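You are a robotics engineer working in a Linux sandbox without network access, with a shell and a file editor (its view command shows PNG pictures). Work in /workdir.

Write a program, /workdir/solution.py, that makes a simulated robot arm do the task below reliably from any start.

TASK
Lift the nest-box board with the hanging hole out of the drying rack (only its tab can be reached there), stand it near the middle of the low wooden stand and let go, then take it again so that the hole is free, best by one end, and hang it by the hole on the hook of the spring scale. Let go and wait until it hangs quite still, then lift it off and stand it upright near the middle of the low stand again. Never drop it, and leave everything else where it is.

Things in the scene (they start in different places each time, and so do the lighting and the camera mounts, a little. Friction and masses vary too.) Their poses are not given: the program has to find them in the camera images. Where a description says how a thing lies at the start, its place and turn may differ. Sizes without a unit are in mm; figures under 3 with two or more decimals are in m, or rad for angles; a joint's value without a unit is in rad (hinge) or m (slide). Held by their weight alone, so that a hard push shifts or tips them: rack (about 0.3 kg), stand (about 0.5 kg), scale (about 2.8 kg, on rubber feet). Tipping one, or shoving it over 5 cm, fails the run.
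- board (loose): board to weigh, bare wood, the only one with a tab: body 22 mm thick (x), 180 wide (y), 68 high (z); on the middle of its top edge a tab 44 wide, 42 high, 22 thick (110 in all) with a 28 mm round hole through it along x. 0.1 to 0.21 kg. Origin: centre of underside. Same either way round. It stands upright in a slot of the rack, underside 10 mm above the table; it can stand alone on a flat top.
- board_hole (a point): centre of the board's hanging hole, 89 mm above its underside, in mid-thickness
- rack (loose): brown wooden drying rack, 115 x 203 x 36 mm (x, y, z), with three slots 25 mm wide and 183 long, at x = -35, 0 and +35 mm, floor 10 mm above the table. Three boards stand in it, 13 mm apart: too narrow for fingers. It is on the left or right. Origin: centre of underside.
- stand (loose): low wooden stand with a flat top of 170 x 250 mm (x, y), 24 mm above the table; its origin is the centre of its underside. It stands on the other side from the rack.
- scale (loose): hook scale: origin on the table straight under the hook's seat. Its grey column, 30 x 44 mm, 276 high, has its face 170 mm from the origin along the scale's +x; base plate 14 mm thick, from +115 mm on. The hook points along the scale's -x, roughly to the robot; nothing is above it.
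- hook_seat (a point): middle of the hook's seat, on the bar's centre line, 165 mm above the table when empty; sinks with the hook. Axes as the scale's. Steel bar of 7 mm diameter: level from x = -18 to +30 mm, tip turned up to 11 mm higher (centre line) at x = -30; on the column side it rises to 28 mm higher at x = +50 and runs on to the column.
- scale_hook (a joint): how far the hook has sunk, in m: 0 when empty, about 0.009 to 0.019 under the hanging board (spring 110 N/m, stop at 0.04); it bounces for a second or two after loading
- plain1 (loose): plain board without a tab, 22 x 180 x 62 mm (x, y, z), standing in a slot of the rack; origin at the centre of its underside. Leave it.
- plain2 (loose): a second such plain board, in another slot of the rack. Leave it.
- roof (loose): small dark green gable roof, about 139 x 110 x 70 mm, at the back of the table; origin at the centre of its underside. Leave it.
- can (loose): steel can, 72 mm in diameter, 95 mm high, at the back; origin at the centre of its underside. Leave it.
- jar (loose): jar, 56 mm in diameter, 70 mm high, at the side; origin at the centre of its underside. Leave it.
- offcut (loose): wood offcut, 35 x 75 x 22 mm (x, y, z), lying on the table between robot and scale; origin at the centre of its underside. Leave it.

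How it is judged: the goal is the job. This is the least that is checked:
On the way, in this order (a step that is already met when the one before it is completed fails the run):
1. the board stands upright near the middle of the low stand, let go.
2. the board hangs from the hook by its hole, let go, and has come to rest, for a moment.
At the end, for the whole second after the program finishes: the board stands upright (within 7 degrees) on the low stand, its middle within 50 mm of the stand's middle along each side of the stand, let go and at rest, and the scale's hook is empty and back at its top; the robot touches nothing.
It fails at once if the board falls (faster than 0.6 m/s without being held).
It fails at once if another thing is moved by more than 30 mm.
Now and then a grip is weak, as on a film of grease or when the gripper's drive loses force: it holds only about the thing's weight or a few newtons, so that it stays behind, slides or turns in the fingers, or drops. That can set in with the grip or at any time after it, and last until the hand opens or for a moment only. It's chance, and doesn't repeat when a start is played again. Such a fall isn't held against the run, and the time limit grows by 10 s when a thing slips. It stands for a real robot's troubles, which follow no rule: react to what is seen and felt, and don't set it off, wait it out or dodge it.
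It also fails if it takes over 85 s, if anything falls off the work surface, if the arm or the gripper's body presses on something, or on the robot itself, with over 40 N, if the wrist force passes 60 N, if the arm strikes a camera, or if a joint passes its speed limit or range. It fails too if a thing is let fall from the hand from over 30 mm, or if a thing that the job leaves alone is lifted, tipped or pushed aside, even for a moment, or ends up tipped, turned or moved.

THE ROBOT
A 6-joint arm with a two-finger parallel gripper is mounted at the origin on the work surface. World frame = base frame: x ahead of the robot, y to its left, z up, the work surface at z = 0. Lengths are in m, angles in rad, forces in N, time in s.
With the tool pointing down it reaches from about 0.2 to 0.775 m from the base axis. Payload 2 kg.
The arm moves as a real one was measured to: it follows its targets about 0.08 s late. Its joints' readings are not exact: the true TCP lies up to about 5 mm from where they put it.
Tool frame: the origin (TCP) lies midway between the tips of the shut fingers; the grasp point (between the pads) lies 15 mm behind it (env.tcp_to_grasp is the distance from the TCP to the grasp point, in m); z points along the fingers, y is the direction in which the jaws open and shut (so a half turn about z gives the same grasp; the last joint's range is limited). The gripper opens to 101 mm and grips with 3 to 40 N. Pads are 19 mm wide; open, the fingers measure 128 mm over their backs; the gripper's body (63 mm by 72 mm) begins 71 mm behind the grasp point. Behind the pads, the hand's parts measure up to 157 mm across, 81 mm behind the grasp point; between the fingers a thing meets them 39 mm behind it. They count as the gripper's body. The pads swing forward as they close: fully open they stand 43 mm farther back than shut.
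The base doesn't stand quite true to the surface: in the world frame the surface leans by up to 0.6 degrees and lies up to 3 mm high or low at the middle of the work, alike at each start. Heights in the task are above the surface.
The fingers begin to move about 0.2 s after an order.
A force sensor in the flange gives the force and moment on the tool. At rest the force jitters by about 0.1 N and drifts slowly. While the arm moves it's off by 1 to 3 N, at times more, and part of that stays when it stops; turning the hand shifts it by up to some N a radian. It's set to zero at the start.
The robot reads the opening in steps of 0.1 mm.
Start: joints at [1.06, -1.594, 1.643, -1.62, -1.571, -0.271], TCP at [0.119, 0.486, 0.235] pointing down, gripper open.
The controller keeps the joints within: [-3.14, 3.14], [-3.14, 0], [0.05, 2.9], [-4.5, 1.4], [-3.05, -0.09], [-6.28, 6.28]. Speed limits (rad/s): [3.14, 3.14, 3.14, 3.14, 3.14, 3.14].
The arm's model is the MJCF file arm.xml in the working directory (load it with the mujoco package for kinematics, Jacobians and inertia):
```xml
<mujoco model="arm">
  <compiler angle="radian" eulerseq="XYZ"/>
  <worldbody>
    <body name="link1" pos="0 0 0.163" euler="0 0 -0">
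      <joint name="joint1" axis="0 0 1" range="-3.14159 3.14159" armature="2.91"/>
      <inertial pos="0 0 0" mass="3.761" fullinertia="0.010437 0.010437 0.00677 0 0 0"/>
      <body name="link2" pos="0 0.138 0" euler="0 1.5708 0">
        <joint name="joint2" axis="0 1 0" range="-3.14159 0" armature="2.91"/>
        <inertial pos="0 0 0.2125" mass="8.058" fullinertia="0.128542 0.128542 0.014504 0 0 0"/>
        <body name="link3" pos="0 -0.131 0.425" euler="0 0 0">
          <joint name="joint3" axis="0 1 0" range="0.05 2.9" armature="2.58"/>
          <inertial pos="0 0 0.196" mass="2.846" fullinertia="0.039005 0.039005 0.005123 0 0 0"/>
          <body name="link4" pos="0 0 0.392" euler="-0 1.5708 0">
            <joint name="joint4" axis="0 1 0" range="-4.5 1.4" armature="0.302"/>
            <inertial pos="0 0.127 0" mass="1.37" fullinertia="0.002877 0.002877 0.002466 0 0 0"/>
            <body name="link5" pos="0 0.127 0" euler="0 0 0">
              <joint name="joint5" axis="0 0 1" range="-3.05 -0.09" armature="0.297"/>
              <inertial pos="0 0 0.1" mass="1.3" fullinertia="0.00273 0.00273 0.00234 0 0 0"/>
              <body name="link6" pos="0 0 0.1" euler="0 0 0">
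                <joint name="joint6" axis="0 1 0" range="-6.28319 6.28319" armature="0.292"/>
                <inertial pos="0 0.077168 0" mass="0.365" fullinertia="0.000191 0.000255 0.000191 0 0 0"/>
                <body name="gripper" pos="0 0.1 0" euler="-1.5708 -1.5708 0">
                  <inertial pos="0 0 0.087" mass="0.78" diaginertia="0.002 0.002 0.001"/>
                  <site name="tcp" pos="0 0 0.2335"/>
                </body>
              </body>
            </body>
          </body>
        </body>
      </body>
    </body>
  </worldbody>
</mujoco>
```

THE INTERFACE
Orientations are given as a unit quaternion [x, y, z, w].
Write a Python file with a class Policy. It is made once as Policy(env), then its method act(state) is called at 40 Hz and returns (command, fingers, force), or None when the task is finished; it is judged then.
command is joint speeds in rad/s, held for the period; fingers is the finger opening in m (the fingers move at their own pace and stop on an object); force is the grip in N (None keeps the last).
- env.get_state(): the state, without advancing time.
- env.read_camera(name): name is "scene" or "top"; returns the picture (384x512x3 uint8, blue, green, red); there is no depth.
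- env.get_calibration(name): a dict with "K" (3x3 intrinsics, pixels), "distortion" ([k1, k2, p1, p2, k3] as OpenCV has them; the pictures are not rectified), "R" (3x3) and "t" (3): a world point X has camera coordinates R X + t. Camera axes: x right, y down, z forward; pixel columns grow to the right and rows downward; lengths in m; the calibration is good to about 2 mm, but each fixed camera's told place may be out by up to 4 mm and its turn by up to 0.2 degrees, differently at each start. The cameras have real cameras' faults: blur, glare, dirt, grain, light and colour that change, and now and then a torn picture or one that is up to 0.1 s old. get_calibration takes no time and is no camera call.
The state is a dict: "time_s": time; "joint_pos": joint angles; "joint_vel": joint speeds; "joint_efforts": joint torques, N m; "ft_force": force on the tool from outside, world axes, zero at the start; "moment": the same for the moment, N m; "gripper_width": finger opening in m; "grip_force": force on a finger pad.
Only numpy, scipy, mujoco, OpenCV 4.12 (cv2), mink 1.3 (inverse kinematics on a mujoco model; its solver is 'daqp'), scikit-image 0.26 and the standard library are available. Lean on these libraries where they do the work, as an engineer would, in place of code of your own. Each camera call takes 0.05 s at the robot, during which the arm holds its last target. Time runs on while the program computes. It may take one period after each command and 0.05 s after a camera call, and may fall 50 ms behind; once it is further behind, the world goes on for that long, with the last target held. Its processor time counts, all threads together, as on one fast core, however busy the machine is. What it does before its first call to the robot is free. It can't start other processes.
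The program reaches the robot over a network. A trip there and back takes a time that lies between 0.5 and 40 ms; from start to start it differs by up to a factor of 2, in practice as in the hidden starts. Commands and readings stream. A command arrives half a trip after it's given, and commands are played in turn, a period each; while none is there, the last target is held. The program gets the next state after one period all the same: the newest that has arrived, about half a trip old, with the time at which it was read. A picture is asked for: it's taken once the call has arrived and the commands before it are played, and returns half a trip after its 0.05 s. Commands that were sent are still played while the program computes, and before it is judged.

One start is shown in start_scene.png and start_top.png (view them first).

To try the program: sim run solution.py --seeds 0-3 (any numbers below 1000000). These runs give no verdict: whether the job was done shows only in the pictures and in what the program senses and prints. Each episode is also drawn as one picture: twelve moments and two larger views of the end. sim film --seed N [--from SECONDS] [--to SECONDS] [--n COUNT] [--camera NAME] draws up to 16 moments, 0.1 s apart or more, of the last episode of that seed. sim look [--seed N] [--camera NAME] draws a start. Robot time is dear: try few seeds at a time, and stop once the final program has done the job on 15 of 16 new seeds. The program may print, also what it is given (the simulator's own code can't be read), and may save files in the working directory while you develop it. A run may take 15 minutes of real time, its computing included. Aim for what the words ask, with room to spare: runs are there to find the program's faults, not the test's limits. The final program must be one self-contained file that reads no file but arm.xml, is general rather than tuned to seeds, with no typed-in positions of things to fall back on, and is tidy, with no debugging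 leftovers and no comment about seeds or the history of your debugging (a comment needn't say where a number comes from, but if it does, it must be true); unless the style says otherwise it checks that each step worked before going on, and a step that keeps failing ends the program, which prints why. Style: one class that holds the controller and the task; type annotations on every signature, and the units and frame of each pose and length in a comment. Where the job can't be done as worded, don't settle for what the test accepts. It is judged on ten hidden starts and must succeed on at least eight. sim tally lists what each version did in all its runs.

View /workdir/start_scene.png

View /workdir/start_top.png

```bash
cd /workdir; ls -la; cat arm.xml | head -5; sim --help; nproc; which python python3; python3 -V
```

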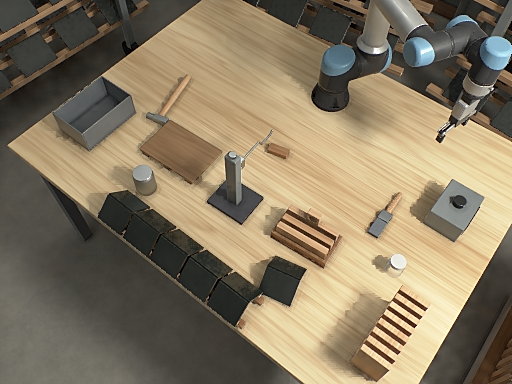

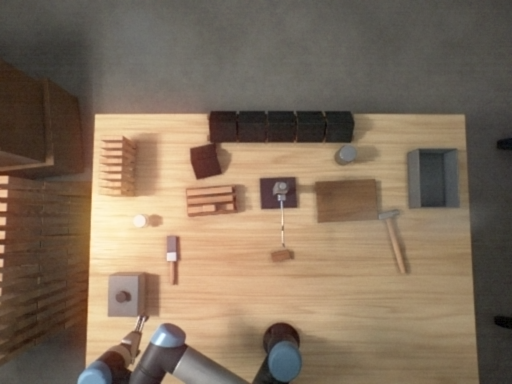

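```text
total 540
drwxr-xr-x  3 agent agent   4096 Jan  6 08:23 .
drwxr-xr-x 23 root  root    4096 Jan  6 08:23 ..
-rw-r--r--  1 agent agent   1909 Jan  1  1970 arm.xml
drwxr-xr-x  2 agent agent   4096 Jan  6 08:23 pics
-rw-r--r--  1 agent agent 304528 Jan  1  1970 start_scene.png
-rw-r--r--  1 agent agent 225291 Jan  1  1970 start_top.png
<mujoco model="arm">
  <compiler angle="radian" eulerseq="XYZ"/>
  <worldbody>
    <body name="link1" pos="0 0 0.163" euler="0 0 -0">
      <joint name="joint1" axis="0 0 1" range="-3.14159 3.14159" armature="2.91"/>
usage: sim [-h] {run,look,film,tally} ...

positional arguments:
  {run,look,film,tally}

options:
  -h, --help            show this help message and exit
4
/bin/python
/bin/python3
Python 3.13.15
```

```bash
cd /workdir; sim run --help; sim look --help; sim film --help; sim tally; for s in 0 1 2; do sim look --seed $s; done; ls pics; pip list 2>/dev/null
```

```text
usage: sim run [-h] [--seeds SEEDS] [--film] program

positional arguments:
  program

options:
  -h, --help     show this help message and exit
  --seeds SEEDS
  --film
usage: sim look [-h] [--seed SEED] [--camera CAMERA]

options:
  -h, --help       show this help message and exit
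  --seed SEED
  --camera CAMERA
usage: sim film [-h] [--seed SEED] [--from START] [--to STOP] [--n N]
                [--camera CAMERA]

options:
  -h, --help       show this help message and exit
  --seed SEED
  --from START
  --to STOP
  --n N
  --camera CAMERA
no runs yet
picture: /workdir/pics/look_1.png
picture: /workdir/pics/look_2.png
picture: /workdir/pics/look_3.png
look_1.png
look_2.png
look_3.png
```

View /workdir/pics/look_1.png

```bash
cd /workdir; python -c "
import cv2
for i in (1,2,3): print(cv2.imread(f'pics/look_{i}.png').shape)
a=cv2.imread('start_scene.png')[110:300,130:360]; cv2.imwrite('/tmp/a.png',cv2.resize(a,None,fx=5,fy=5,interpolation=cv2.INTER_CUBIC))
a=cv2.imread('start_top.png')[130:290,160:400]; cv2.imwrite('/tmp/b.png',cv2.resize(a,None,fx=5,fy=5,interpolation=cv2.INTER_CUBIC))
"; python -c "import matplotlib" 
```

View /tmp/a.png

View /tmp/b.png

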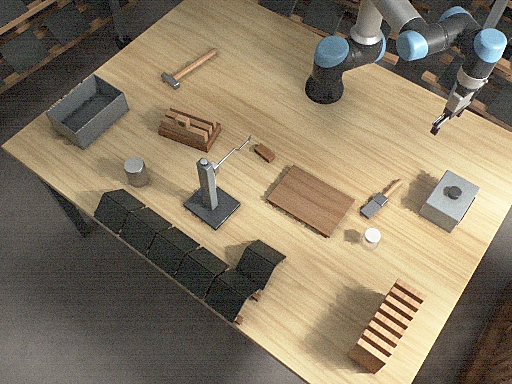

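```text
(384, 512, 3)
(384, 512, 3)
(384, 512, 3)
Traceback (most recent call last):
  File "<string>", line 1, in <module>
    import matplotlib
ModuleNotFoundError: No module named 'matplotlib'
```

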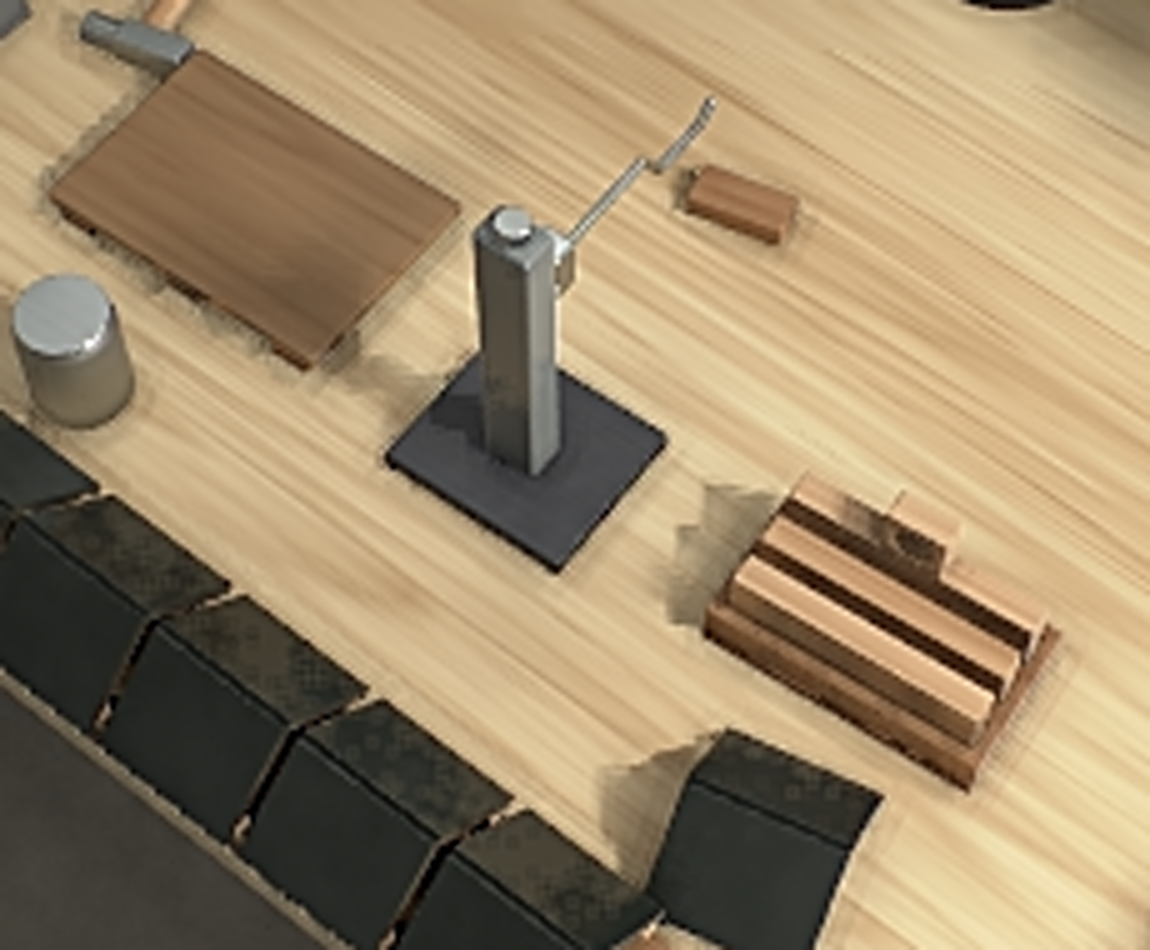

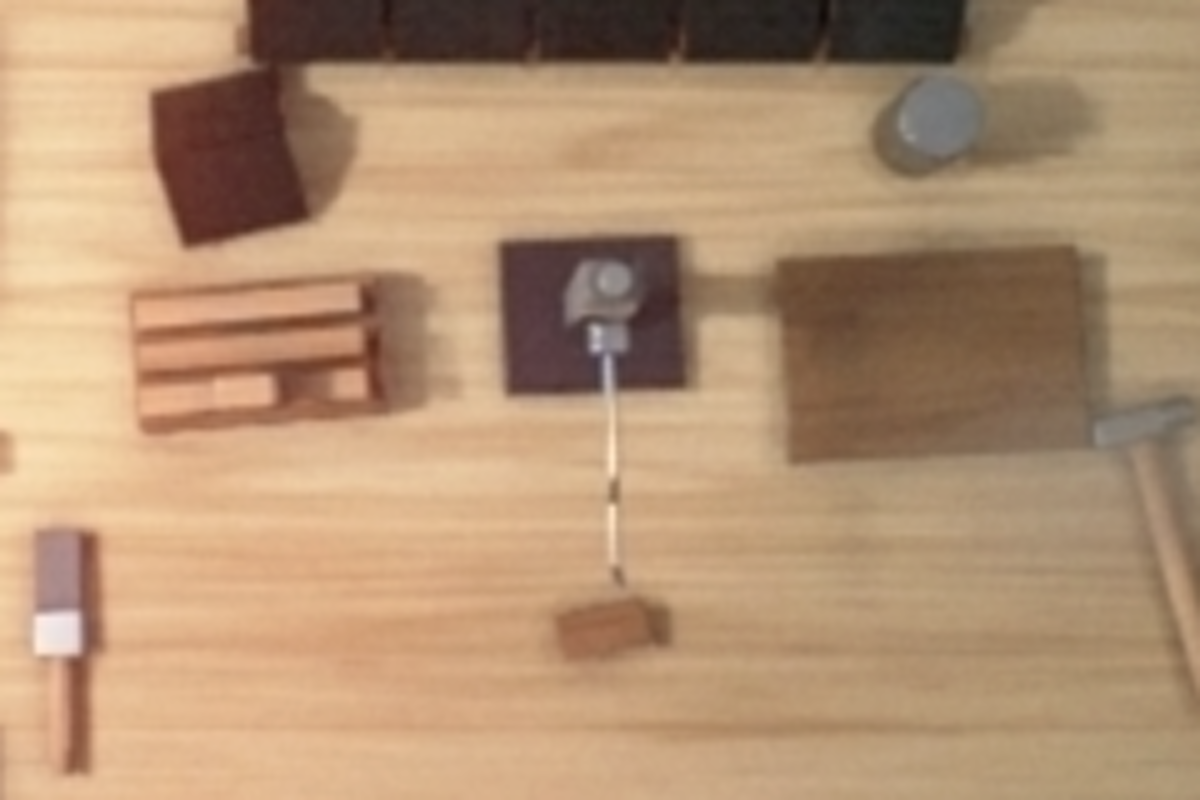

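```bash
cd /workdir; mkdir -p data; cat > probe.py <<'E'
import numpy as np, pickle, os, glob
class Policy:
    def __init__(s, env):
        s.env=env
    def act(s, st):
        e=s.env
        d={'cal':{n:e.get_calibration(n) for n in('scene','top')},'im':{'scene':[],'top':[]},'st':st}
        for i in range(5):
            for n in('scene','top'): d['im'][n].append(e.read_camera(n))
        print(e.get_state(), e.tcp_to_grasp, [a for a in dir(e) if a[0]!='_'], os.getcwd())
        import time
        pickle.dump(d,open(f'data/p{time.time_ns()}.pkl','wb'))
        print(d['cal'])
        return None
E
time sim run probe.py --seeds 0-1; ls data pics
```

```text
seed 0: ran (1.98 s)
  peaks (forces smoothed over 0.04 s; joint_speed as a share of its limit): {'wrist_N': 0.02, 'joint_speed': 0.0}
  printed:
    {'time_s': 0.675, 'joint_pos': array([ 1.059672, -1.5939  ,  1.643412, -1.6203  , -1.570788, -0.271296]), 'joint_vel': array([-4.19106265e-04, -2.72260787e-05, -1.48178830e-04,  1.12699636e-04,
           -2.24646733e-04,  8.41477511e-04]), 'joint_efforts': array([-1.19933358e-01, -2.16251048e+01, -2.24833912e+01, -2.41219094e+00,
           -5.23428907e-03, -2.16265609e-03]), 'ft_force': array([0.00272552, 0.06113715, 0.20200811]), 'moment': array([-0.00747564,  0.0020957 ,  0.00271769]), 'grip_force': 0.0, 'gripper_width': 0.100806} 0.015 ['IKError', 'get_calibration', 'get_state', 'read_camera', 'tcp_to_grasp'] /workdir
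    {'scene': {'K': array([[493.33333333,   0.        , 255.5       ],
           [  0.        , 493.33333333, 191.5       ],
           [  0.        ,   0.        ,   1.        ]]), 'distortion': array([0., 0., 0., 0., 0.]), 'R': array([[-0.60115425,  0.79897485,  0.01589837],
           [ 0.68280366,  0.52387941, -0.50924407],
           [-0.41520203, -0.29527878, -0.86047528]]), 't': array([ 0.26313304, -0.39932721,  1.96177202])}, 'top': {'K': array([[341.14133333,   0.        , 255.5       ],
           [  0.        , 341.14133333, 191.5       ],
           [  0.        ,   0.        ,   1.        ]]), 'distortion': array([-0.05,  0.06,  0.  ,  0.  ,  0.  ]), 'R': array([[-0.00593866, -0.99996109, -0.00652243],
           [-0.99611166,  0.00648888, -0.08786046],
           [ 0.08789937,  0.0059753 , -0.99611144]]), 't': array([0.09460291, 0.60614596, 1.35184954])}}
seed 1: ran (1.99 s)
  peaks (forces smoothed over 0.04 s; joint_speed as a share of its limit): {'wrist_N': 0.02, 'joint_speed': 0.0}
  printed:
    {'time_s': 0.6833, 'joint_pos': array([ 1.05972 , -1.593888,  1.643412, -1.620312, -1.5708  , -0.271296]), 'joint_vel': array([-0.00062659, -0.0002094 ,  0.00115789, -0.00015201,  0.00121465,
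            0.00043841]), 'joint_efforts': array([-1.39358693e-01, -2.16220022e+01, -2.24926040e+01, -2.38506885e+00,
           -1.76153727e-03,  8.49683583e-03]), 'ft_force': array([ 0.3204792 ,  0.3404032 , -0.08928308]), 'moment': array([-0.00513989,  0.00627851, -0.00419653]), 'grip_force': 0.0, 'gripper_width': 0.100806} 0.015 ['IKError', 'get_calibration', 'get_state', 'read_camera', 'tcp_to_grasp'] /workdir
    {'scene': {'K': array([[493.33333333,   0.        , 255.5       ],
           [  0.        , 493.33333333, 191.5       ],
           [  0.        ,   0.        ,   1.        ]]), 'distortion': array([0., 0., 0., 0., 0.]), 'R': array([[-0.57483409,  0.81813786,  0.01470402],
           [ 0.69977509,  0.50082611, -0.50939968],
           [-0.42412333, -0.2825308 , -0.86040441]]), 't': array([ 0.24031741, -0.41591011,  1.92847079])}, 'top': {'K': array([[341.14133333,   0.        , 255.5       ],
           [  0.        , 341.14133333, 191.5       ],
           [  0.        ,   0.        ,   1.        ]]), 'distortion': array([-0.05,  0.06,  0.  ,  0.  ,  0.  ]), 'R': array([[-0.02020517, -0.99974404, -0.01017872],
           [-0.9951685 ,  0.02108899, -0.09589007],
           [ 0.09608019,  0.00819207, -0.99533989]]), 't': array([0.11618947, 0.6028821 , 1.37067472])}}
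2 run
data:
p1799223948334357998.pkl
p1799223948368474356.pkl

pics:
look_1.png
look_2.png
look_3.png

real	0m3.455s
user	0m0.022s
sys	0m0.005s
```

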